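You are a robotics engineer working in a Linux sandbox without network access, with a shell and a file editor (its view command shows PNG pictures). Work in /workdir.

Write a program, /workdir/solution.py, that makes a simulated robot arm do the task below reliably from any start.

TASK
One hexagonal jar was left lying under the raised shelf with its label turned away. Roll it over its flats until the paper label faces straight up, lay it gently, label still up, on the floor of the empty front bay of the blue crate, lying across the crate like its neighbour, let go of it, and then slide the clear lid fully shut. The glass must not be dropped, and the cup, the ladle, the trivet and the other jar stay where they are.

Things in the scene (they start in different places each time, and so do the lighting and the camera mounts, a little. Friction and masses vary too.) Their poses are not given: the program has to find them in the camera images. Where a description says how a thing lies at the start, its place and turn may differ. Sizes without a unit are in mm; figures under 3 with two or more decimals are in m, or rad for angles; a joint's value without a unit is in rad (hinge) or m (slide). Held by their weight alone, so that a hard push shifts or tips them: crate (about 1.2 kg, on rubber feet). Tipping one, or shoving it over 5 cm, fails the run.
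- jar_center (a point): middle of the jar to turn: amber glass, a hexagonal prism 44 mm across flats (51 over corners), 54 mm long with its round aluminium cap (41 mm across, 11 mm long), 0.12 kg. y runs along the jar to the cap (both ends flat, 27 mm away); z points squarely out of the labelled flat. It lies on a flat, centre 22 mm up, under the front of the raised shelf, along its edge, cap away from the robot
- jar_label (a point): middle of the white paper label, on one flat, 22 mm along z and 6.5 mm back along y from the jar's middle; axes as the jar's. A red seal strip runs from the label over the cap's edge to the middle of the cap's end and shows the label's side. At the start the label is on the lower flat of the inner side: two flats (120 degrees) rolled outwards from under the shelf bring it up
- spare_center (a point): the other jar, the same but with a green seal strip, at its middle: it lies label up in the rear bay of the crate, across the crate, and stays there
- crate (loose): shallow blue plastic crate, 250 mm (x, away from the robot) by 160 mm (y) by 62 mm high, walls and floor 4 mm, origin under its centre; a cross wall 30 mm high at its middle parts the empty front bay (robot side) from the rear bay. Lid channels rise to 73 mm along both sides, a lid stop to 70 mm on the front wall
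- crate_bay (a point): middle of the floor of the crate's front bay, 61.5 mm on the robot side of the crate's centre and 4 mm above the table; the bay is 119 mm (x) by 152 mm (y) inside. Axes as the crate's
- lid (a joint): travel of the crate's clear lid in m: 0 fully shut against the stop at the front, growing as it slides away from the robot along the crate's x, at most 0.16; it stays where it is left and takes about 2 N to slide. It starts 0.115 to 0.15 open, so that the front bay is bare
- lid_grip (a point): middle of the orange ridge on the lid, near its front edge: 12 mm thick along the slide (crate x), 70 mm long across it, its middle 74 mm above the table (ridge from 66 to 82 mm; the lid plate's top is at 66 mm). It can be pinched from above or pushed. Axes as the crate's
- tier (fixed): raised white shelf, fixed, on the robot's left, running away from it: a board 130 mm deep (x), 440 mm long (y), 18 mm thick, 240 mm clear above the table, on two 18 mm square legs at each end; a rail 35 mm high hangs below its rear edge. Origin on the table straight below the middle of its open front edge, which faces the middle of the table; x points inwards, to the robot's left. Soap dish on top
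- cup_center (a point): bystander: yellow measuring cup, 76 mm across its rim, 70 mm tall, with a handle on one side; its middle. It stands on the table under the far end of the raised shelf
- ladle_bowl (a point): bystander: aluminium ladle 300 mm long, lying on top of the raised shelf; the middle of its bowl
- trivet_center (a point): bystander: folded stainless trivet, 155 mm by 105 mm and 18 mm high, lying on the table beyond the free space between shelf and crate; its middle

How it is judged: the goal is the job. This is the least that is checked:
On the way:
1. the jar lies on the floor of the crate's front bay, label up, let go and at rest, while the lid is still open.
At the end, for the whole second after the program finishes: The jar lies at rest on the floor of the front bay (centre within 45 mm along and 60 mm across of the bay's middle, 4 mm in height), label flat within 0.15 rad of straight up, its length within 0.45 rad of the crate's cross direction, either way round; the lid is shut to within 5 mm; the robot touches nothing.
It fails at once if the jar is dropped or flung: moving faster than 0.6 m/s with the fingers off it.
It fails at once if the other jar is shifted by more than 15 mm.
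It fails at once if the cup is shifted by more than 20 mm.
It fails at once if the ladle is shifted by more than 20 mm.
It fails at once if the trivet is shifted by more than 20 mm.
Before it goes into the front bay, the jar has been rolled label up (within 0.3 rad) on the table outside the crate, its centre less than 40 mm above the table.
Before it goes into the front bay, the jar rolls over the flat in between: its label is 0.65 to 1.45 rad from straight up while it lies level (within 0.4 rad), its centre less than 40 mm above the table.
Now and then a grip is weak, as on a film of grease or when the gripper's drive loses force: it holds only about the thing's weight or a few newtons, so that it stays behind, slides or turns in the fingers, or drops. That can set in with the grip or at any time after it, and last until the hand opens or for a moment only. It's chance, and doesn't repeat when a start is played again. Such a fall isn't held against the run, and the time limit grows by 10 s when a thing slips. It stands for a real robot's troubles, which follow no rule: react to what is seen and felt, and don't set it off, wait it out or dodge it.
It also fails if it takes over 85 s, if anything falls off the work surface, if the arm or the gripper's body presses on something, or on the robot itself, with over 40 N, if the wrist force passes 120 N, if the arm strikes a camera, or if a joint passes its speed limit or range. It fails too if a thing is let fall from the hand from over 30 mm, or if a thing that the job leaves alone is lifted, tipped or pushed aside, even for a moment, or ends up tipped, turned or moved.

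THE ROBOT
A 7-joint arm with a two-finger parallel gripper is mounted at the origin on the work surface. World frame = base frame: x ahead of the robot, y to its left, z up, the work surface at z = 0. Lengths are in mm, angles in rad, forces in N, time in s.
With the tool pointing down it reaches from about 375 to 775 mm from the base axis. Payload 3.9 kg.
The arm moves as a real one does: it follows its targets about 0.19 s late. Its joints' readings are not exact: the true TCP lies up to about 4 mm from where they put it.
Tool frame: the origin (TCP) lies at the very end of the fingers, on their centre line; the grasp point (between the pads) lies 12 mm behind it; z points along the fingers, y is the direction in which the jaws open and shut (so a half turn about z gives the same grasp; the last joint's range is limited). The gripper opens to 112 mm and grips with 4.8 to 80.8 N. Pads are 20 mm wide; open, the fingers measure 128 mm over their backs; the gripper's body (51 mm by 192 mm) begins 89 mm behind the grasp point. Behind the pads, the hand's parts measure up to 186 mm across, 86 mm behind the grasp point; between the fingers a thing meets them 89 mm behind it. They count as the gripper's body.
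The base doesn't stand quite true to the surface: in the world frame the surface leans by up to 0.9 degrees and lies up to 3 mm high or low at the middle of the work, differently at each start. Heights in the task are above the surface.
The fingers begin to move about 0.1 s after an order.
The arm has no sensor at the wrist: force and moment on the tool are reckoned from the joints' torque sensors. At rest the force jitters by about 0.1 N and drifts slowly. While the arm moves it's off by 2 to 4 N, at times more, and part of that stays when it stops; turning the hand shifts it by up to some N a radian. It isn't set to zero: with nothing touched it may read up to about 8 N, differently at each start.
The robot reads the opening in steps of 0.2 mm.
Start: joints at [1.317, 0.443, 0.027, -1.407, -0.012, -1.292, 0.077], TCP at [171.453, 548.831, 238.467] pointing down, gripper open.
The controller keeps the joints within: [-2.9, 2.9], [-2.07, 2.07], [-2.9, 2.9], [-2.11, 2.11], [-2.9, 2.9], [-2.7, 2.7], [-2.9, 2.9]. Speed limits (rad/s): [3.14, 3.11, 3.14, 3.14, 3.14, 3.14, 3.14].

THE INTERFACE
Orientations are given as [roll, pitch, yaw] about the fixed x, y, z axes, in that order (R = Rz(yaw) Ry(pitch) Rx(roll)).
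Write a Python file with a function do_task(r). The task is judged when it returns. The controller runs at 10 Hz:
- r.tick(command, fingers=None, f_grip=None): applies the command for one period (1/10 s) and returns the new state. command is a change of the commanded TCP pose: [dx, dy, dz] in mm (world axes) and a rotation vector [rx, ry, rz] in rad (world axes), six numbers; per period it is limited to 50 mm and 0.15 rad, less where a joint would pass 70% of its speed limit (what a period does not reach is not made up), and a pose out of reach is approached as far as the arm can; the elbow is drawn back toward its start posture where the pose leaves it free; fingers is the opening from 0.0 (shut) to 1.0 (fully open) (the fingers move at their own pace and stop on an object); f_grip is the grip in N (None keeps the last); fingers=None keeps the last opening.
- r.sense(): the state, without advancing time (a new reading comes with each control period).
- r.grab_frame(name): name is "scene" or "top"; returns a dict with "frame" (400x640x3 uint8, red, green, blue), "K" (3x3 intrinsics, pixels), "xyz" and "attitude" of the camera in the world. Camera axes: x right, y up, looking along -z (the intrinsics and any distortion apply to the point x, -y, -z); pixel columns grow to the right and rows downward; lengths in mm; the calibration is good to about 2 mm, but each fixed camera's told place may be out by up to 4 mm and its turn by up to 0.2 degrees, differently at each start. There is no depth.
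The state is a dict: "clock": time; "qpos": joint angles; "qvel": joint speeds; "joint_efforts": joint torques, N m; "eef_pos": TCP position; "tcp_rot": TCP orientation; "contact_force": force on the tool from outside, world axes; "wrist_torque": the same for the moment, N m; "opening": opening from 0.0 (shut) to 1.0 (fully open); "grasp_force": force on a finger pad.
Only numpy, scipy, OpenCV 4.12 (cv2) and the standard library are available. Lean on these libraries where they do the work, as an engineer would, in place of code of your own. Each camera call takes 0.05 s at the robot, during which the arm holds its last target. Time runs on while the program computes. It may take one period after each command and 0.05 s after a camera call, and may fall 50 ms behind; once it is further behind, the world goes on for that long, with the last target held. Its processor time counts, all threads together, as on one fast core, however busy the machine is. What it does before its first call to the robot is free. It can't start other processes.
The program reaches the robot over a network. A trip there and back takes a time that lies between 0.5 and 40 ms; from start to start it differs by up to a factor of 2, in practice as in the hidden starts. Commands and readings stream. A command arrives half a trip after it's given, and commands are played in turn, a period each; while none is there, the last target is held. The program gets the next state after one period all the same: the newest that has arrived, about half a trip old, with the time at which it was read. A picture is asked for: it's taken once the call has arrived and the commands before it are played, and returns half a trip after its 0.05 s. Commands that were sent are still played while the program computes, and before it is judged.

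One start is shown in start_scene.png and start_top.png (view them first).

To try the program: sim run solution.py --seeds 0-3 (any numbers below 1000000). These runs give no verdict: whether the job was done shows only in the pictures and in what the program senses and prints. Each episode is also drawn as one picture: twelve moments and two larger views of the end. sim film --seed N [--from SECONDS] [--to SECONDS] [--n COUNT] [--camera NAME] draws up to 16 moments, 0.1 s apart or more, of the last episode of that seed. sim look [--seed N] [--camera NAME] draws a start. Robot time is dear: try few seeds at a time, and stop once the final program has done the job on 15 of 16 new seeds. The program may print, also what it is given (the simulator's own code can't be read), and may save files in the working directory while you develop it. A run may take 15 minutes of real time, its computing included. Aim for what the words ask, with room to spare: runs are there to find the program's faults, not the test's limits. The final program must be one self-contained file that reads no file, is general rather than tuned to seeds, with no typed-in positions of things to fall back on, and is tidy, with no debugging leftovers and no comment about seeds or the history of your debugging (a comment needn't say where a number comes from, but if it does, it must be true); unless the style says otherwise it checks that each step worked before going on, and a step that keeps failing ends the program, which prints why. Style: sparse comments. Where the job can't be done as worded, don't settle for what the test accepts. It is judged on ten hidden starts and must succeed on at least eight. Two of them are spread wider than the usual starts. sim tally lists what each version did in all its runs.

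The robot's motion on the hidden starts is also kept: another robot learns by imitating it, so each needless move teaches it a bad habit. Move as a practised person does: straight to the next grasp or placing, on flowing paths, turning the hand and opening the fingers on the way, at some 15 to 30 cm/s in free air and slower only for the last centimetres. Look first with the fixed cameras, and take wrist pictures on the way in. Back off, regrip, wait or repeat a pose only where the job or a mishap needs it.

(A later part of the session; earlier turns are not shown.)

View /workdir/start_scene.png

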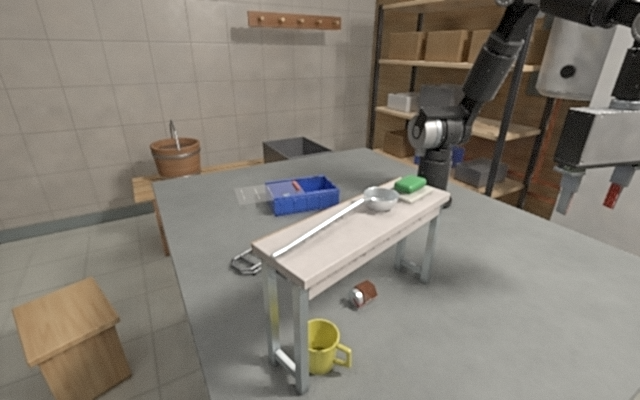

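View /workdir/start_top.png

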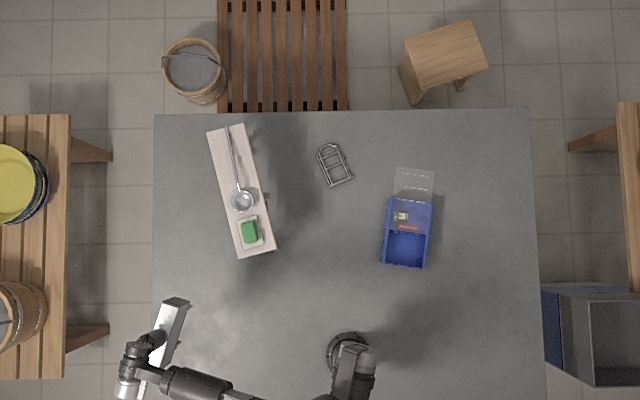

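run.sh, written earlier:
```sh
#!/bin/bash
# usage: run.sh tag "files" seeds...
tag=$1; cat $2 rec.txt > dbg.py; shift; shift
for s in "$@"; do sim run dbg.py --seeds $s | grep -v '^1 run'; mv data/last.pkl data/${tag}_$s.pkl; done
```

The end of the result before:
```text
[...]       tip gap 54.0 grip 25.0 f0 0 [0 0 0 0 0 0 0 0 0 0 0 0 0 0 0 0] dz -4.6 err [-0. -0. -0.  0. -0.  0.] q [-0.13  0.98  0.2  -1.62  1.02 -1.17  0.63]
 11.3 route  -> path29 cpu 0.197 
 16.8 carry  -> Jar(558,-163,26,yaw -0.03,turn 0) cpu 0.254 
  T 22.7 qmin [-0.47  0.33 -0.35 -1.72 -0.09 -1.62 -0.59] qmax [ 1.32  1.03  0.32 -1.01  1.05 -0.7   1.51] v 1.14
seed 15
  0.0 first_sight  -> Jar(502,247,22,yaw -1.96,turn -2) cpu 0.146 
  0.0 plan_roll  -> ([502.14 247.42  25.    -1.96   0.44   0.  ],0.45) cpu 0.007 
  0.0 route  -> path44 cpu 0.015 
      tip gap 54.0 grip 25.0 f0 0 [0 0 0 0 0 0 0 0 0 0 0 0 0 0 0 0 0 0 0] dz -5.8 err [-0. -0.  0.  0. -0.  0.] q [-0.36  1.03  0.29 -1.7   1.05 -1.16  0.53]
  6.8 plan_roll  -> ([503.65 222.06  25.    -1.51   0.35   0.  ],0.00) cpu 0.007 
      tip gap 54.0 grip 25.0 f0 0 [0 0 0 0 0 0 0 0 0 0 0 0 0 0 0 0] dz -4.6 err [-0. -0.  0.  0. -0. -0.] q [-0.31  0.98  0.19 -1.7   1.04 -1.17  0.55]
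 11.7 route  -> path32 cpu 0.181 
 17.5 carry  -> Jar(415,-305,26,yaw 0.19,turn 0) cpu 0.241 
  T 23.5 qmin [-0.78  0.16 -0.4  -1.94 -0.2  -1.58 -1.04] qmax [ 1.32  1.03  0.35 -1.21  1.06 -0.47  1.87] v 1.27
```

```bash
cd /workdir && python3 fake.py 0 1 2 3 4 5 6 7 8 9 10 11 12 13 14 15 2>&1 | grep -e " T " -e Stop -e Err | cut -c1-12 | tr '\n' ' '; sim run solution.py --seeds 100-103
```

```text
  T 23.6 qmi   T 23.2 qmi   T 22.8 qmi   T 23.4 qmi   T 22.9 qmi   T 23.7 qmi   T 22.6 qmi   T 22.7 qmi   T 23.7 qmi   T 23.6 qmi   T 23.2 qmi   T 23.4 qmi   T 22.7 qmi   T 23.7 qmi   T 22.7 qmi   T 23.5 qmi seed 100: ran (14.03 s, 0.29 s of it while the program computed)
  peaks (forces smoothed over 0.04 s; joint_speed as a share of its limit): {'wrist_N': 22.22, 'joint_speed': 0.37}
  printed:
    Stopped: there is no clear way for the hand
seed 101: ran (23.25 s, 0.13 s of it while the program computed)
  peaks (forces smoothed over 0.04 s; joint_speed as a share of its limit): {'wrist_N': 19.76, 'joint_speed': 0.36}
seed 102: ran (24.58 s, 0.28 s of it while the program computed)
  peaks (forces smoothed over 0.04 s; joint_speed as a share of its limit): {'wrist_N': 21.55, 'joint_speed': 0.45}
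seed 103: ran (23.81 s, 0.21 s of it while the program computed)
  peaks (forces smoothed over 0.04 s; joint_speed as a share of its limit): {'wrist_N': 17.17, 'joint_speed': 0.32}
seed 100 drawn, picture: /workdir/pics/film_45_100.png
seed 101 drawn, picture: /workdir/pics/film_45_101.png
seed 102 drawn, picture: /workdir/pics/film_45_102.png
seed 103 drawn, picture: /workdir/pics/film_45_103.png
4 run
```

View /workdir/pics/film_45_100.png

View /workdir/pics/film_45_101.png

```bash
cd /workdir && cat fake.py; cat rec.txt; cat grab.py
```

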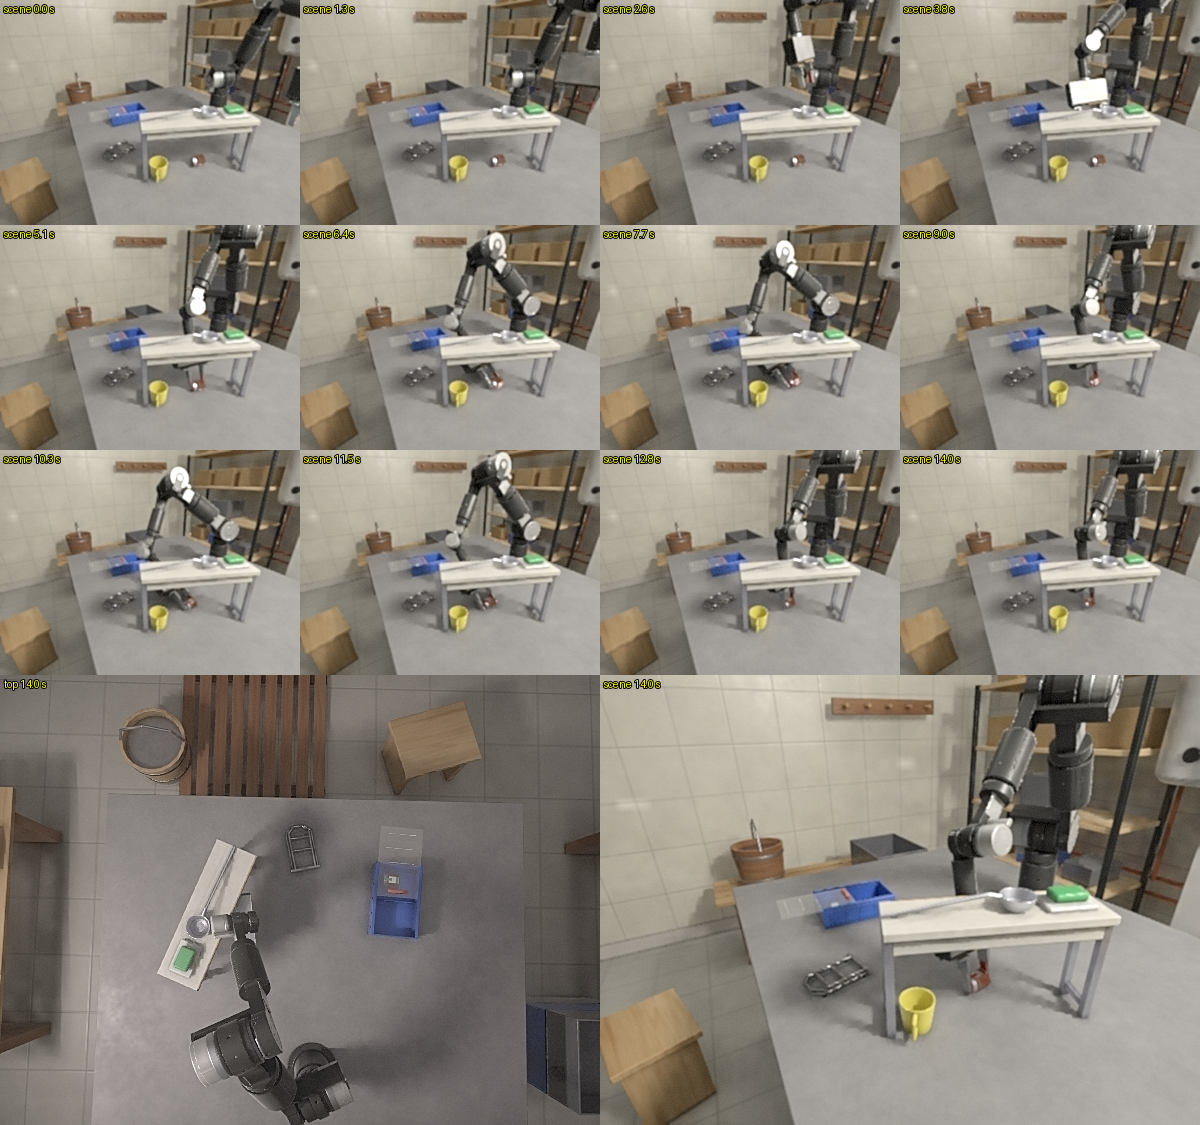

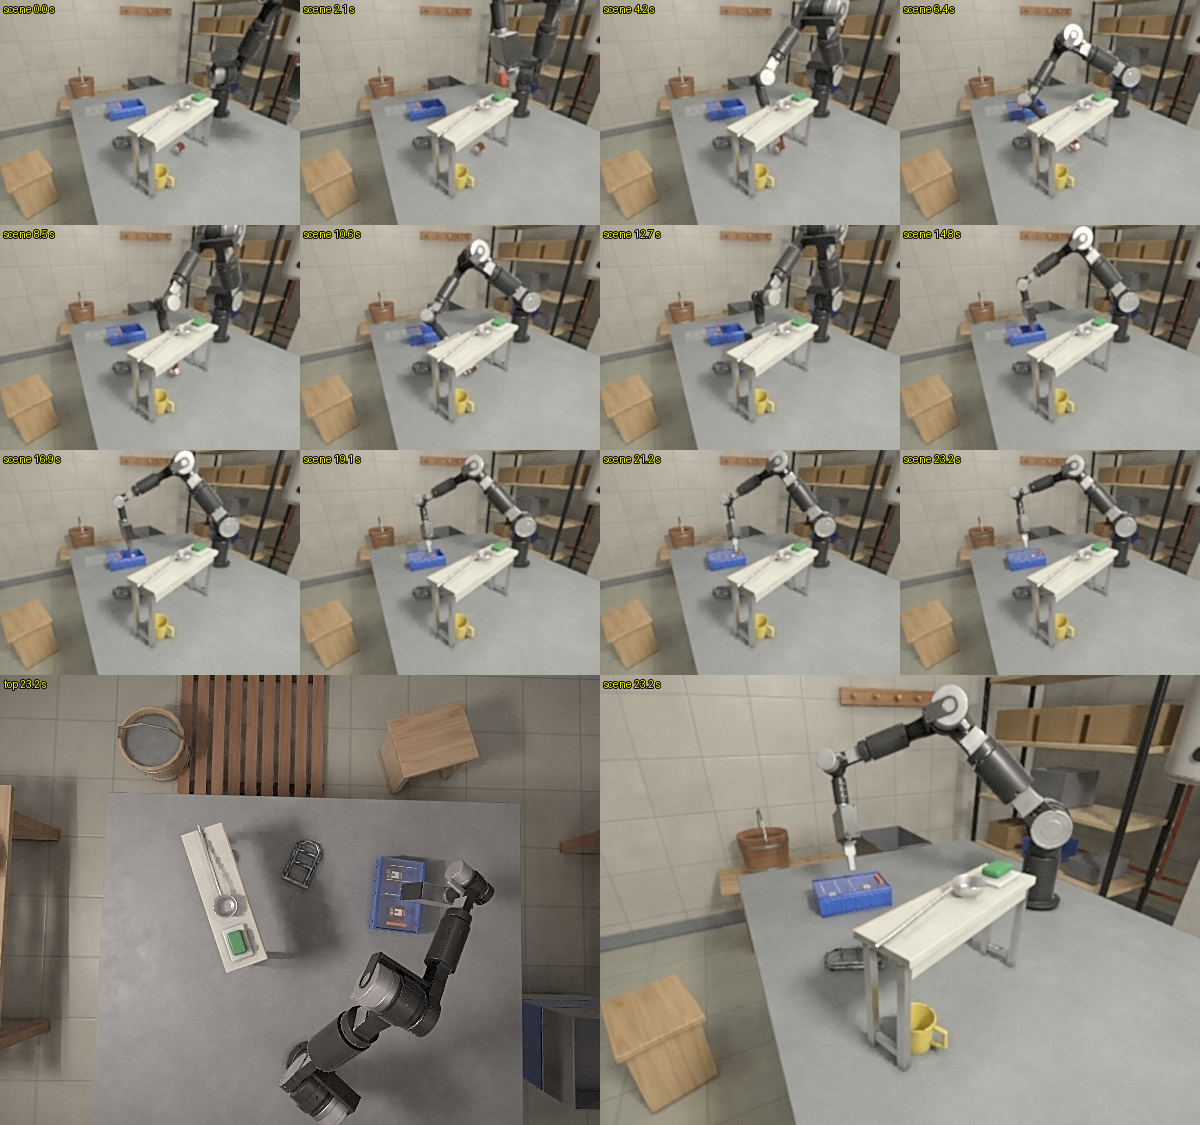

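```text
# kinematic dry run: perfect arm, saved start pictures, checks assumed good
import pickle,sys,numpy as np
src=open('solution.py').read()+open('trace.txt').read()
exec(src)
import ik
class Fake:
    def __init__(s,d):
        s.d=d;s.p=np.array([171.45,548.83,238.47]);s.R=Rotation.from_euler('xyz',d['s']['tcp_rot']);s.t=0;s.g=112;s.q=ik.Q0.copy();s.Q=[];s.H=[(s.p,s.R)]*3;s.P=[]
    def sense(s): return dict(clock=s.t,eef_pos=s.H[-3][0].copy(),tcp_rot=s.H[-3][1].as_euler('xyz'),contact_force=np.zeros(3),opening=s.g/112,qpos=s.q,grasp_force=25)
    def tick(s,c,fingers=None,f_grip=None):
        assert np.linalg.norm(c[3:])<0.15 and np.linalg.norm(c[:3])<50,c
        s.p=s.p+c[:3];s.R=Rotation.from_rotvec(c[3:])*s.R;s.t+=.1;s.g+=np.clip(max(fingers*112,54)-s.g,-12.5,12.5)
        q=s.q
        for k in range(3):
            pp,RR,J,_=ik.fk(q); e=np.r_[(s.p-pp)/1000,Rotation.from_matrix(s.R.as_matrix()@RR.T).as_rotvec()]
            Ji=np.linalg.pinv(J); q=q+Ji@e+(k==0)*(np.eye(7)-Ji@J)@(np.array([0,0,.1,0,0,0,0])*(ik.Q0-q))
        s.q=q;s.H.append((s.p,s.R));s.Q.append(q);s.P.append(s.p)
        return s.sense()
    def grab_frame(s,n): return s.d[n][0]
def _cr(s,e):
    s.k=getattr(s,'k',-2)+1; return e._replace(turn=s.k)
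Job.check_roll=_cr;Job.check_bay=lambda s,e:e
Job.shut_lid=lambda s:s.push_lid(0,0)
if __name__=='__main__':
  for i in sys.argv[1:]:
    print('seed',i);f=Fake(pickle.load(open(f'data/g{i}.pkl','rb')));do_task(f);Q=np.array(f.Q)
    print('  T',round(f.t,1),'qmin',Q.min(0),'qmax',Q.max(0),'v',(abs(np.diff(Q,axis=0)).max()*10).round(2))

import pickle as _pk
_task = do_task
class _Rec:
    def __init__(s, r): s.r = r; s.log = []; s.pics = []; s.st = r.sense()
    def sense(s): return s.r.sense()
    def tick(s, c, **k):
        s.st = s.r.tick(c, **k); s.log.append((np.array(c), k, s.st)); return s.st
    def grab_frame(s, n):
        f = s.r.grab_frame(n); s.pics.append((n, f, s.st)); return f
def do_task(r):
    R = _Rec(r)
    try: _task(R)
    finally: _pk.dump((R.log, R.pics), open('data/last.pkl', 'wb'))
import numpy as np, pickle, time, os
def do_task(r):
    s=r.sense()
    d={'s':s}
    for n in ('scene','top'):
        d[n]=[r.grab_frame(n) for _ in range(3)]
    pickle.dump(d,open('data/last.pkl','wb'))
```

```bash
cd /workdir && sim run grab.py --seeds 100 | head -2; mv data/last.pkl data/g100.pkl; python3 fake.py 100
```

```bash
cd /workdir && cat > end.py <<'EOF'
import sys,glob,cv2,numpy as np
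rows=[]
for s in sys.argv[1:]:
    f=sorted(glob.glob(f'pics/film_*_{s}.png'),key=lambda p:int(p.split('_')[1]))[-1]
    im=cv2.imread(f); top=im[675:,:600]
    hsv=cv2.cvtColor(top,cv2.COLOR_BGR2HSV); m=cv2.inRange(hsv,(105,80,50),(125,255,255)); m[:, 520:]=0; m[:110]=0
    m=cv2.morphologyEx(m,cv2.MORPH_CLOSE,np.ones((9,9),np.uint8))
    c=max(cv2.findContours(m,0,1)[0],key=cv2.contourArea); x,y,w,h=cv2.boundingRect(c)
    crop=cv2.getRectSubPix(top,(90,110),(x+w/2,y+h/2)); crop=cv2.resize(crop,None,fx=4,fy=4,interpolation=cv2.INTER_CUBIC)
    cv2.putText(crop,s,(5,25),0,.8,(0,255,255),2); rows.append(crop)
while len(rows)%4: rows.append(rows[0]*0)
cv2.imwrite('z1.png',np.vstack([np.hstack(rows[i:i+4]) for i in range(0,len(rows),4)]))
EOF
python3 end.py 101 102 103
```

View /workdir/z1.png

```text
seed 100: ran (1.73 s)
  peaks (forces smoothed over 0.04 s; joint_speed as a share of its limit): {'wrist_N': 0.16, 'joint_speed': 0.0}
seed 100
  0.0 first_sight  -> Jar(472,323,22,yaw -1.71,turn -2) cpu 0.145 
  0.0 plan_roll  -> ([471.61 322.87  25.    -1.71   0.44   0.  ],0.30) cpu 0.007 
  0.0 route  -> path43 cpu 0.058 
      tip gap 54.0 grip 25.0 f0 0 [0 0 0 0 0 0 0 0 0 0 0 0 0 0 0 0 0 0] dz -5.4 err [-0.  0. -0.  0. -0.  0.] q [-0.22  1.03  0.29 -1.71  1.09 -1.13  0.52]
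  6.6 plan_roll  -> ([475.7  297.81  25.    -1.41   0.38   0.  ],0.00) cpu 0.007 
      tip gap 54.0 grip 25.0 f0 0 [0 0 0 0 0 0 0 0 0 0 0 0 0 0 0 0] dz -4.6 err [ 0.  0. -0.  0.  0.  0.] q [-0.18  0.99  0.2  -1.7   1.09 -1.17  0.53]
 11.5 route  -> path33 cpu 0.198 
 17.4 carry  -> Jar(520,-283,26,yaw -0.07,turn 0) cpu 0.260 
  T 23.4 qmin [-0.67  0.11 -0.42 -1.88 -0.13 -1.55 -0.71] qmax [ 1.32  1.03  0.35 -0.89  1.1  -0.55  1.64] v 1.22
```

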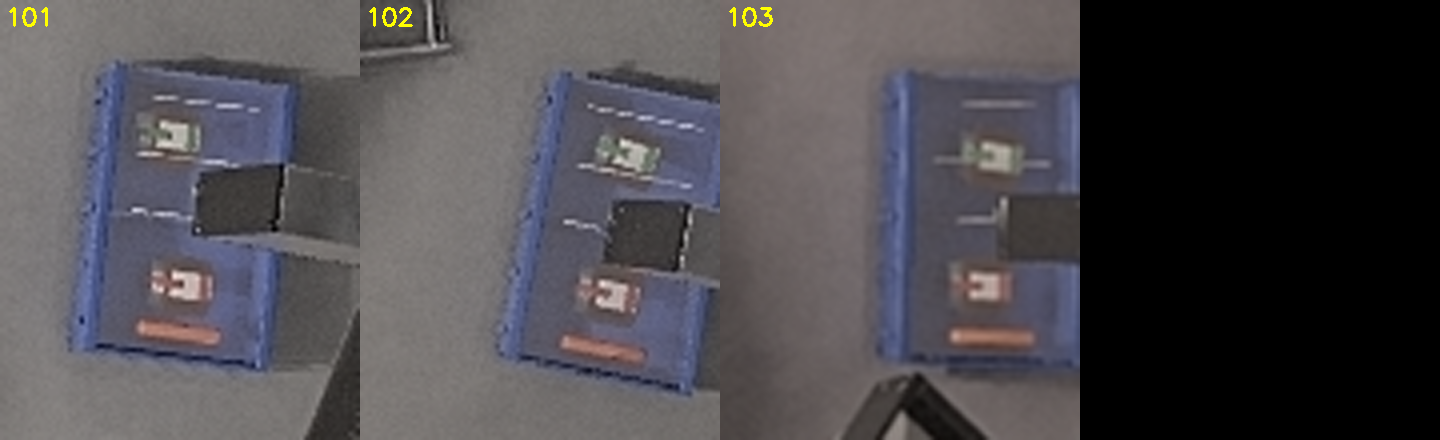

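```bash
cd /workdir && cat > st0.py <<'EOF'
import pickle,numpy as np
exec(open('solution.py').read())
for i in list(range(16))+[100]:
    d=pickle.load(open(f'data/g{i}.pkl','rb'))
    class R:
        def sense(s): return d['s']
        def grab_frame(s,n): return d[n][0]
    j=Job(R()); jar=j.first_sight()
    print(i,np.round(j.shelf.origin[:2]),round(j.shelf.yaw-np.pi/2,2),np.round(j.shelf.local(jar[:3])[:2]),round(wrap(jar.yaw-j.shelf.yaw+np.pi),2),np.round(j.crate.origin[:2]),round(j.crate.yaw,2),round(j.ridge))
EOF
python3 st0.py; ./run.sh p "solution.py trace.txt" 100
```

```text
0 [593. 222.] -0.28 [35. 67.] 0.15 [ 518. -201.] 0.05 38
1 [587. 319.] 0.24 [35. 10.] 0.03 [ 543. -377.] 0.2 26
2 [590. 298.] 0.11 [40. 53.] -0.08 [ 520. -252.] 0.11 15
3 [549. 312.] -0.11 [38. 12.] -0.05 [ 551. -268.] -0.08 13
4 [676. 225.] -0.02 [33. 17.] -0.04 [ 548. -284.] -0.15 29
5 [545. 225.] -0.31 [30. 13.] -0.15 [ 507. -206.] -0.18 42
6 [535. 309.] 0.08 [40. 43.] 0.01 [ 564. -180.] 0.0 18
7 [441. 167.] 0.09 [38. 65.] 0.12 [ 461. -321.] -0.18 31
8 [428. 210.] -0.25 [43. 12.] 0.01 [ 534. -303.] -0.08 31
9 [607. 152.] -0.45 [37. 71.] 0.18 [ 471. -259.] 0.2 49
10 [464. 130.] -0.35 [ 36. -14.] 0.2 [ 501. -187.] 0.18 28
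11 [432. 320.] 0.08 [32. 55.] -0.07 [ 477. -242.] -0.01 44
12 [468. 166.] 0.07 [31. -8.] -0.13 [ 577. -233.] 0.15 30
13 [559. 264.] -0.4 [20. 79.] -0.31 [ 594. -272.] 0.02 48
14 [512. 284.] -0.08 [42. 25.] 0.14 [ 620. -165.] -0.03 22
15 [476. 208.] -0.35 [ 46. -11.] -0.04 [ 475. -294.] 0.19 28
100 [488. 267.] -0.39 [46. 37.] 0.25 [ 581. -287.] -0.07 26
seed 100: ran (13.96 s, 0.22 s of it while the program computed)
  peaks (forces smoothed over 0.04 s; joint_speed as a share of its limit): {'wrist_N': 22.07, 'joint_speed': 0.37}
  printed:
      0.0 first_sight  -> Jar(471,323,22,yaw -1.71,turn -2) cpu 0.156 
      0.0 plan_roll  -> ([471.26 322.97  25.    -1.71   0.44   0.  ],0.30) cpu 0.004 
      0.0 route  -> path43 cpu 0.060 
          tip gap 54.5 grip 11.8 f0 24 [23 14 13  5  0 -2 -1  5  8  6  5  3  3  4  2  1  0  0] dz -0.3 err [-0.1   0.22  0.26  0.   -0.01  0.  ] q [-0.31  1.02  0.43 -1.75  1.01 -1.04  0.57]
      7.0 check_roll (Jar(475,298,22,yaw -1.41,turn 0)) -> Jar(475,297,22,yaw -1.41,turn -1) cpu 0.091 
      7.0 plan_roll  -> ([475.35 296.98  25.    -1.41   0.38   0.  ],0.00) cpu 0.012 
          tip gap 54.0 grip 12.0 f0 -2 [-1  0  0  0 -2 -1 -1  0  1  6  6  5  3  0  1  2] dz -3.6 err [ 0.33  0.    0.77  0.01 -0.01  0.  ] q [-0.35  0.98  0.45 -1.76  0.94 -1.01  0.63]
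     10.5 check_roll (Jar(479,272,22,yaw -1.41,turn 0)) -> Jar(480,269,22,yaw -1.41,turn 0) cpu 0.066 
    Stopped: there is no clear way for the hand
seed 100 drawn, picture: /workdir/pics/film_47_100.png
```

```bash
cd /workdir && cat > stress.py <<'EOF'
import pickle,sys,numpy as np,time
src=open('fake.py').read().split("if __name__")[0].replace("+open('trace.txt').read()","")
exec(src)
np.set_printoptions(precision=2,suppress=True,linewidth=200)
d=pickle.load(open('data/g100.pkl','rb'))
_route=Job.route; LOG=[]
def route(s,goal,gap,laden=False,**k):
    t=time.process_time()
    try: p=_route(s,goal,gap,laden,**k)
    except Failure:
        LOG.append(('X',s.arm.target.copy(),goal,s.intrusion(np.array([s.arm.target,goal]),gap,laden)));raise
    LOG.append((round(s.intrusion(p,gap,laden).max(),1),len(p),round(time.process_time()-t,2)));return p
Job.route=route
def case(n):
    global find_shelf,find_crate,find_ridge
    g=np.random.default_rng(n);U=g.uniform
    sh=Frame(U(410,700),U(120,350),np.pi/2+U(-.55,.35)); cr=Frame(U(440,640),U(-390,-170),U(-.28,.28)); rd=U(13,50)
    jar=Jar(*sh.world([U(22,52),U(-30,95),22]),wrap(sh.yaw-np.pi)+U(-.25,.25),-2)
    if n==0: sh=Frame(488,267,np.pi/2-.39);cr=Frame(581,-287,-.07);rd=26;jar=Jar(471,323,22,-1.71,-2)
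    if not 420<np.hypot(jar.x,jar.y)<760: return None
    find_shelf=lambda t:sh;find_crate=lambda t:cr;find_ridge=lambda t,c:rd
    Job.first_sight=lambda s:jar
    def cr_(s,e):
        s.k=getattr(s,'k',-2)+1; p=e[:3]+(U(-4,6) if n else 2)*heading(s.arm.target[3]); return Jar(*p,e.yaw,s.k)
    Job.check_roll=cr_
    f=Fake(d);LOG.clear();msg=''
    try: Job(f).run()
    except (Failure,Bump) as e: msg=repr(e)
    Q=np.array(f.Q) if f.Q else np.zeros((2,7))
    return msg,round(f.t,1),list(LOG),(abs(np.diff(Q,axis=0)).max()*10).round(2),abs(Q).max(0),np.r_[sh.origin[:2],sh.yaw-np.pi/2,sh.local(jar[:3])[:2],wrap(jar.yaw-sh.yaw+np.pi),cr.origin[:2],cr.yaw]
if __name__=='__main__':
    from multiprocessing import Pool
    N=range(int(sys.argv[1]))
    with Pool() as P: res=P.map(case,N)
    tot=bad=0
    for n,r in zip(N,res):
        if r is None: continue
        tot+=1;bad+=bool(r[0])
        if r[0] or r[1]>26 or len(r[2])>2 or max(l[0] for l in r[2])>8 or r[3]>2 or r[4][3]>2.08 or r[4][6]>2.8: print(n,*r)
    print(tot,bad,'T',np.mean([r[1] for r in res if r and not r[0]]),'cpu',np.max([l[2] for r in res if r and not r[0] for l in r[2]]))
EOF
nproc; time python3 stress.py 150
```

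```text
4
0 Failure('there is no clear way for the hand') 11.5 [(np.float64(10.4), 43, 0.06), ('X', array([479.77, 268.91,  25.  ,  -1.41,   0.24,   0.  ]), array([ 519.65, -282.7 ,   42.  ,   -0.07,    0.24,    0.  ]), array([0., 0.]))] 1.22 [1.32 1.03 0.42 1.89 1.1  1.55 1.64] [ 488.    267.     -0.39   45.33   37.01    0.25  581.   -287.     -0.07]
1 Failure('there is no clear way for the hand') 11.7 [(np.float64(3.4), 42, 0.29), ('X', array([547.8 , 331.01,  25.  ,  -1.38,   0.21,   0.  ]), array([ 568.29, -318.76,   42.  ,   -0.04,    0.21,    0.  ]), array([0., 0.]))] 1.43 [1.34 1.06 0.53 1.85 1.02 1.34 2.26] [ 558.43  338.61   -0.42   34.28   38.7    -0.24  629.73 -321.4    -0.04]
5  23.8 [(np.float64(9.1), 43, 0.06), (np.float64(4.8), 38, 0.22)] 1.2 [1.32 1.2  0.32 1.6  0.92 1.84 1.67] [ 643.45  305.83   -0.09   23.36  -23.91    0.25  497.16 -378.14   -0.07]
8  24.0 [(np.float64(1.4), 43, 0.01), (np.float64(8.3), 38, 0.2)] 1.32 [1.32 1.05 0.46 1.68 1.03 1.63 2.08] [ 504.82  347.07   -0.26   33.18  -16.63   -0.01  597.71 -198.62   -0.06]
10  23.7 [(np.float64(9.9), 48, 0.06), (np.float64(3.1), 31, 0.2)] 1.21 [1.32 1.42 0.3  1.76 0.8  2.11 1.21] [ 687.24  167.77    0.2    47.25   23.19    0.23  469.86 -277.18   -0.2 ]
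11 Failure('there is no clear way for the hand') 11.2 [(np.float64(6.5), 40, 0.06), ('X', array([386.04, 217.56,  25.  ,  -1.02,   0.15,   0.  ]), array([ 386.  , -372.06,   42.  ,    0.24,    0.15,    0.  ]), array([0., 0.]))] 1.01 [1.32 1.   0.43 2.05 0.8  1.57 1.29] [ 447.29  234.83   -0.01   25.89   88.54    0.06  445.74 -357.46    0.24]
12 Failure('there is no clear way for the hand') 11.7 [(np.float64(5.8), 44, 0.06), ('X', array([427.88, 345.04,  25.  ,  -1.32,   0.18,   0.  ]), array([ 415.06, -303.78,   42.  ,   -0.15,    0.18,    0.  ]), array([0., 0.]))] 1.49 [1.32 0.97 0.56 1.94 1.12 1.49 2.09] [ 482.74  337.75   -0.38   25.45   82.04    0.18  475.86 -313.02   -0.15]
13  23.6 [(np.float64(11.8), 42, 0.06), (np.float64(3.5), 37, 0.22)] 1.27 [1.32 1.16 0.28 1.6  0.81 1.74 1.41] [ 660.79  316.72    0.18   22.08   83.8     0.24  492.29 -373.02    0.25]
15  23.6 [(np.float64(8.5), 43, 0.06), (np.float64(8.4), 34, 0.24)] 1.1 [1.32 1.1  0.36 1.89 1.   1.63 1.66] [ 610.9   307.64   -0.24   32.36   27.13    0.24  448.97 -264.25   -0.2 ]
17  23.4 [(np.float64(10.5), 46, 0.06), (np.float64(0.0), 30, 0.02)] 1.23 [1.32 1.04 0.36 1.67 1.12 1.62 1.62] [ 655.07  157.02   -0.05   40.34   62.05   -0.24  513.62 -342.71   -0.06]
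18  23.7 [(np.float64(4.9), 47, 0.06), (np.float64(8.2), 29, 0.19)] 1.39 [1.32 1.04 0.55 1.94 1.07 1.66 2.19] [ 525.8   285.01   -0.3    39.31   29.42   -0.19  456.54 -176.65    0.04]
19  24.8 [(np.float64(5.3), 46, 0.06), (np.float64(10.9), 43, 0.21)] 1.18 [1.32 1.07 0.39 1.75 1.03 1.63 1.74] [ 531.91  332.95   -0.3    38.16    8.96    0.21  452.01 -321.68    0.12]
20  23.5 [(np.float64(1.4), 44, 0.01), (np.float64(11.3), 32, 0.2)] 1.26 [1.32 1.02 0.42 2.04 1.09 1.52 2.17] [ 491.22  226.06   -0.44   51.59   56.76   -0.03  544.52 -299.98   -0.24]
23  23.5 [(np.float64(0.0), 44, 0.01), (np.float64(8.4), 33, 0.2)] 1.42 [1.32 1.01 0.53 1.86 1.06 1.56 2.19] [ 611.24  267.54   -0.43   28.54   59.57   -0.01  462.74 -246.26    0.2 ]
26  23.5 [(np.float64(5.7), 46, 0.06), (np.float64(8.4), 28, 0.19)] 1.45 [1.32 0.98 0.54 1.92 1.02 1.49 2.24] [ 552.56  173.91   -0.49   27.08   39.29   -0.16  582.57 -211.11    0.03]
27  23.2 [(np.float64(9.7), 46, 0.06), (np.float64(8.4), 31, 0.19)] 1.5 [1.32 1.04 0.37 1.83 1.02 1.67 1.68] [ 612.34  192.18   -0.44   27.97    6.64    0.22  504.72 -185.13    0.16]
30  23.3 [(np.float64(0.7), 44, 0.01), (np.float64(8.5), 30, 0.19)] 1.5 [1.32 0.93 0.48 1.97 1.05 1.49 2.11] [ 478.38  218.69   -0.47   25.29   19.85    0.05  558.52 -217.81    0.21]
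31  22.4 [(np.float64(15.2), 41, 0.01), (np.float64(8.1), 26, 0.19)] 1.22 [1.32 1.16 0.33 1.73 0.66 1.6  1.53] [ 671.92  135.57    0.06   27.3    92.33   -0.1   534.51 -240.97   -0.26]
32  23.8 [(np.float64(0.0), 43, 0.02), (np.float64(7.9), 35, 0.19)] 1.46 [1.32 0.98 0.38 2.1  1.09 1.56 1.98] [ 456.47  251.61   -0.21   42.14   73.76   -0.02  504.59 -238.94    0.26]
34  24.1 [(np.float64(11.7), 46, 0.06), (np.float64(11.4), 35, 0.2)] 1.18 [1.32 1.03 0.39 2.01 1.07 1.58 1.83] [ 411.17  320.6    -0.33   48.99   35.12    0.23  570.21 -283.5     0.16]
35  23.5 [(np.float64(9.0), 44, 0.06), (np.float64(3.2), 34, 0.2)] 1.34 [1.32 1.24 0.31 1.8  0.83 1.81 1.1 ] [ 508.01  225.45    0.29   49.25   71.32    0.2   629.37 -368.71   -0.28]
37  23.4 [(np.float64(10.8), 41, 0.28), (np.float64(8.3), 32, 0.21)] 1.45 [1.32 1.09 0.53 1.67 1.02 1.59 2.32] [ 614.2   272.18   -0.49   23.93   -7.04   -0.2   580.56 -319.83   -0.03]
39  23.6 [(np.float64(0.0), 43, 0.01), (np.float64(9.0), 34, 0.2)] 1.42 [1.32 1.06 0.38 1.9  1.2  1.58 1.78] [ 555.5   244.05   -0.43   28.87   87.54    0.08  501.28 -262.58    0.16]
43  23.3 [(np.float64(1.5), 45, 0.01), (np.float64(8.4), 28, 0.19)] 1.47 [1.32 1.02 0.42 1.72 0.97 1.54 2.02] [ 599.17  130.07   -0.53   29.91   22.5    -0.02  607.84 -260.83   -0.15]
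44 Failure('there is no clear way for the hand') 11.5 [(np.float64(3.5), 42, 0.06), ('X', array([420.87, 169.54,  25.  ,  -1.15,   0.18,   0.  ]), array([ 573.56, -366.51,   42.  ,    0.2 ,    0.18,    0.  ]), array([0., 0.]))] 0.96 [1.32 1.   0.45 2.07 0.8  1.55 1.46] [ 445.54  179.37   -0.18   32.14   54.72    0.06  633.84 -354.29    0.2 ]
52  23.2 [(np.float64(11.5), 42, 0.06), (np.float64(3.4), 33, 0.2)] 1.47 [1.32 1.06 0.31 1.93 0.94 1.64 1.62] [ 588.57  252.07   -0.08   22.48    0.47    0.22  441.28 -268.94    0.26]
53  24.4 [(np.float64(5.6), 45, 0.06), (np.float64(9.1), 39, 0.15)] 368.69 [15.65  8.13 14.9  32.45  9.39 21.38 20.07] [ 413.23  285.35   -0.25   42.75   94.79    0.13  626.62 -366.94    0.09]
54 Failure('there is no clear way for the hand') 12.0 [(np.float64(3.3), 47, 0.06), ('X', array([420.43, 248.01,  25.  ,  -1.38,   0.18,   0.  ]), array([ 494.01, -369.51,   42.  ,   -0.03,    0.18,    0.  ]), array([0., 0.]))] 1.38 [1.32 0.96 0.4  2.07 1.07 1.56 2.02] [ 474.51  239.27   -0.48   25.86   85.8     0.22  555.49 -371.05   -0.03]
58  23.5 [(np.float64(8.5), 46, 0.06), (np.float64(9.6), 31, 0.21)] 1.39 [1.32 0.98 0.44 1.88 1.06 1.58 1.86] [ 499.61  322.36   -0.33   26.15   35.82    0.21  481.68 -203.92   -0.2 ]
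59  23.2 [(np.float64(5.5), 40, 0.27), (np.float64(10.4), 35, 0.2)] 1.09 [1.37 1.15 0.34 1.67 1.11 1.4  1.66] [ 580.45  310.     -0.44   51.18  -17.04    0.22  515.49 -349.02   -0.19]
63  23.3 [(np.float64(7.8), 40, 0.26), (np.float64(10.8), 35, 0.21)] 1.2 [1.36 1.08 0.37 1.66 1.04 1.43 1.78] [ 572.42  348.22   -0.37   30.63   21.72    0.24  541.06 -345.92   -0.18]
65  23.4 [(np.float64(12.5), 46, 0.06), (np.float64(8.3), 29, 0.19)] 1.5 [1.32 0.93 0.52 2.06 0.97 1.59 2.07] [ 423.74  239.19   -0.21   23.29  -11.97   -0.24  485.74 -182.82    0.05]
66  22.9 [(np.float64(7.9), 40, 0.28), (np.float64(8.7), 33, 0.19)] 1.22 [1.32 1.14 0.39 1.51 1.01 1.5  1.87] [ 677.88  279.35   -0.48   35.13   27.51    0.2   564.85 -286.05    0.2 ]
70  24.0 [(np.float64(5.1), 47, 0.06), (np.float64(8.4), 34, 0.21)] 1.46 [1.32 1.01 0.54 1.93 1.   1.56 2.18] [ 520.41  286.48   -0.26   22.09   68.03   -0.13  633.04 -227.12   -0.02]
71  23.3 [(np.float64(10.1), 44, 0.06), (np.float64(0.0), 31, 0.02)] 1.54 [1.32 1.01 0.42 2.   1.13 1.56 1.68] [ 483.49  241.33    0.13   28.04   44.04   -0.23  566.95 -345.08   -0.25]
74 Failure('there is no clear way for the hand') 0 [('X', array([171.46, 548.85, 250.47,   1.27,   0.  ,   0.  ]), array([575.79, 278.79,  25.  ,  -1.17,   0.44,   0.  ]), array([0.  , 0.21]))] 0.0 [0. 0. 0. 0. 0. 0. 0.] [ 669.37  239.77    0.06   44.45   91.12    0.14  573.84 -265.74    0.01]
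75  22.7 [(np.float64(1.2), 41, 0.02), (np.float64(7.1), 26, 0.17)] 1.25 [1.32 1.05 0.44 2.09 0.85 1.57 1.37] [ 471.85  155.22    0.05   50.42   78.35   -0.24  576.87 -184.7     0.14]
81  23.2 [(np.float64(8.7), 43, 0.06), (np.float64(3.4), 32, 0.19)] 1.47 [1.32 0.99 0.33 1.74 0.98 1.69 1.57] [ 535.89  168.67    0.27   24.92    4.78   -0.23  562.09 -292.2     0.  ]
82  23.2 [(np.float64(15.5), 38, 0.07), (np.float64(8.5), 35, 0.22)] 1.78 [1.32 1.23 0.49 1.48 0.99 1.8  2.31] [ 699.32  316.6    -0.35   31.16   89.02   -0.18  636.03 -300.11    0.25]
84  23.2 [(np.float64(8.4), 40, 0.06), (np.float64(1.8), 35, 0.02)] 1.94 [1.32 1.34 0.39 1.41 0.9  1.94 1.53] [ 622.31  327.05    0.12   30.49    5.36    0.17  616.79 -339.96    0.13]
87  24.3 [(np.float64(2.7), 45, 0.06), (np.float64(8.3), 39, 0.19)] 1.43 [1.32 1.04 0.59 1.77 1.05 1.54 2.29] [ 575.52  300.21   -0.39   37.06   61.36   -0.1   536.17 -295.83   -0.17]
90 Failure('there is no clear way for the hand') 0 [('X', array([171.46, 548.85, 250.47,   1.27,   0.  ,   0.  ]), array([500.07, 326.21,  25.  ,  -1.9 ,   0.44,   0.  ]), array([0., 0.]))] 0.0 [0. 0. 0. 0. 0. 0. 0.] [ 517.98  276.84   -0.08   47.71   21.95   -0.25  523.67 -236.81   -0.21]
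92  23.1 [(np.float64(11.5), 45, 0.07), (np.float64(0.0), 30, 0.02)] 1.46 [1.32 0.99 0.42 1.86 1.07 1.55 1.89] [ 584.25  137.45   -0.23   22.08   49.6    -0.23  506.72 -381.65    0.2 ]
93  23.7 [(np.float64(10.6), 48, 0.06), (np.float64(0.0), 29, 0.02)] 1.29 [1.32 1.07 0.45 1.75 1.06 1.61 1.9 ] [ 695.79  244.93   -0.14   35.21   65.53   -0.23  526.96 -244.1    -0.25]
94  23.2 [(np.float64(11.8), 40, 0.06), (np.float64(3.2), 34, 0.21)] 0.96 [1.32 1.07 0.32 1.75 1.02 1.67 1.39] [ 479.5   301.4     0.1    48.6     8.2     0.24  449.16 -317.52   -0.13]
95  24.9 [(np.float64(0.7), 44, 0.01), (np.float64(12.0), 45, 0.2)] 1.36 [1.32 1.07 0.53 1.75 1.07 1.56 2.2 ] [ 567.02  330.06   -0.35   45.35   69.13   -0.04  516.13 -299.72   -0.01]
97  23.0 [(np.float64(2.8), 44, 0.06), (np.float64(0.0), 31, 0.02)] 3.74 [1.32 1.35 0.84 1.56 1.   2.01 1.67] [ 605.54  219.43   -0.08   23.47   13.76    0.09  635.69 -350.41    0.14]
101  23.7 [(np.float64(17.3), 43, 0.03), (np.float64(7.7), 34, 0.2)] 1.4 [1.32 1.21 0.32 1.51 0.69 1.63 1.52] [ 683.62  202.67    0.16   32.92   91.65   -0.14  558.26 -325.25    0.24]
102  22.7 [(np.float64(15.2), 39, 0.01), (np.float64(7.8), 29, 0.18)] 1.09 [1.32 0.98 0.38 2.06 0.76 1.53 1.63] [ 456.4   254.77    0.19   38.95   94.15   -0.13  499.45 -239.32   -0.02]
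105 Failure('there is no clear way for the hand') 11.3 [(np.float64(0.3), 39, 0.12), ('X', array([577.72, 347.78,  25.  ,  -1.44,   0.21,   0.  ]), array([ 480.67, -292.7 ,   42.  ,   -0.16,    0.21,    0.  ]), array([0., 0.]))] 1.39 [1.32 1.08 0.49 1.74 1.08 1.38 2.18] [ 595.08  348.04   -0.46   38.21   46.53   -0.11  541.34 -302.78   -0.16]
106  23.7 [(np.float64(9.7), 48, 0.06), (np.float64(4.0), 29, 0.18)] 1.54 [1.32 1.09 0.47 1.81 0.95 1.65 2.08] [ 694.9   129.29   -0.44   27.75   10.21   -0.22  532.85 -177.82   -0.2 ]
108  23.4 [(np.float64(0.7), 40, 0.18), (np.float64(8.2), 35, 0.19)] 1.14 [1.33 1.18 0.38 1.56 1.03 1.4  1.85] [ 658.24  265.42   -0.44   48.81   25.16    0.06  510.13 -337.18   -0.24]
113  23.3 [(np.float64(0.9), 43, 0.02), (np.float64(8.4), 32, 0.19)] 1.41 [1.32 1.   0.44 2.01 1.01 1.55 1.74] [ 430.47  154.7    -0.42   27.11  -24.35    0.1   562.1  -288.9     0.28]
119  23.8 [(np.float64(11.8), 46, 0.06), (np.float64(3.6), 35, 0.2)] 0.93 [1.32 1.29 0.3  1.92 0.77 1.9  1.37] [ 687.31  288.39    0.19   22.5    39.99    0.24  468.71 -223.54   -0.27]
121  23.4 [(np.float64(9.1), 47, 0.06), (np.float64(3.9), 30, 0.19)] 1.52 [1.32 1.04 0.32 1.61 1.06 1.75 1.63] [ 593.52  188.52    0.19   33.6    -3.22   -0.24  556.14 -259.42    0.16]
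126  24.9 [(np.float64(0.0), 48, 0.04), (np.float64(7.7), 39, 0.15)] 7.11 [1.32 1.3  1.39 2.12 1.15 1.9  2.55] [ 411.79  336.6    -0.49   50.21   36.32   -0.19  635.81 -362.93   -0.22]
127  23.5 [(np.float64(0.0), 43, 0.02), (np.float64(7.3), 32, 0.2)] 1.72 [1.32 1.3  0.43 2.08 0.99 1.86 1.74] [ 428.12  168.22   -0.28   46.43    3.5    -0.23  622.01 -320.36    0.05]
130  23.4 [(np.float64(8.1), 49, 0.06), (np.float64(3.3), 27, 0.18)] 1.36 [1.32 0.99 0.47 2.02 1.08 1.55 1.76] [ 541.45  137.95   -0.27   37.2    59.38   -0.25  521.41 -224.27   -0.02]
132  23.4 [(np.float64(13.0), 40, 0.02), (np.float64(7.4), 36, 0.2)] 1.26 [1.32 1.   0.37 2.01 1.01 1.55 1.68] [ 451.35  305.07    0.12   50.22   91.27   -0.1   616.47 -206.08    0.06]
135  22.7 [(np.float64(0.0), 40, 0.02), (np.float64(0.0), 29, 0.02)] 5.37 [1.32 1.32 0.99 1.74 0.85 1.87 1.25] [ 568.99  184.57    0.26   37.1    78.79    0.04  637.42 -340.85   -0.18]
136  23.6 [(np.float64(6.1), 46, 0.06), (np.float64(8.6), 31, 0.18)] 1.53 [1.32 0.95 0.5  2.   0.96 1.6  1.56] [ 446.96  136.15   -0.45   28.42   -8.11    0.15  514.34 -206.08    0.  ]
139 Failure('there is no clear way for the hand') 11.6 [(np.float64(4.5), 43, 0.06), ('X', array([477.89, 267.3 ,  25.  ,  -1.41,   0.21,   0.  ]), array([ 394.96, -166.96,   42.  ,   -0.23,    0.21,    0.  ]), array([0., 0.]))] 1.4 [1.32 0.97 0.45 1.9  1.05 1.51 2.  ] [ 530.86  252.96   -0.42   28.9    78.76    0.13  454.82 -181.05   -0.23]
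140  23.6 [(np.float64(10.9), 47, 0.06), (np.float64(4.4), 33, 0.2)] 1.08 [1.32 1.19 0.29 1.81 0.84 1.78 1.42] [ 603.61  262.91    0.09   28.57   -8.98    0.24  484.64 -256.82    0.03]
141 Failure('there is no clear way for the hand') 11.2 [(np.float64(6.6), 39, 0.28), ('X', array([618.43, 341.67,  25.  ,  -1.38,   0.24,   0.  ]), array([ 414.83, -274.73,   42.  ,    0.06,    0.24,    0.  ]), array([0., 0.]))] 1.32 [1.32 1.13 0.44 1.62 0.99 1.31 2.16] [ 623.53  349.39   -0.55   30.83   36.8     0.14  476.23 -271.28    0.06]
142  22.6 [(np.float64(1.5), 41, 0.01), (np.float64(8.3), 27, 0.19)] 1.41 [1.32 1.06 0.42 2.07 0.71 1.57 1.48] [ 416.46  144.72    0.03   29.61   13.68   -0.02  632.14 -220.53    0.23]
147  23.1 [(np.float64(9.2), 44, 0.06), (np.float64(0.0), 31, 0.02)] 1.13 [1.32 1.14 0.41 1.66 1.08 1.7  1.8 ] [ 696.95  299.89    0.02   42.85   20.07   -0.21  550.02 -219.42   -0.12]
149  23.6 [(np.float64(3.4), 44, 0.06), (np.float64(10.3), 34, 0.19)] 1.02 [1.32 1.03 0.49 2.13 0.98 1.57 1.51] [ 433.79  180.06   -0.35   51.78   56.76   -0.02  587.69 -289.36   -0.17]
144 11 T 23.317293233082708 cpu 0.28

real	0m14.416s
user	0m51.525s
sys	0m0.457s
```

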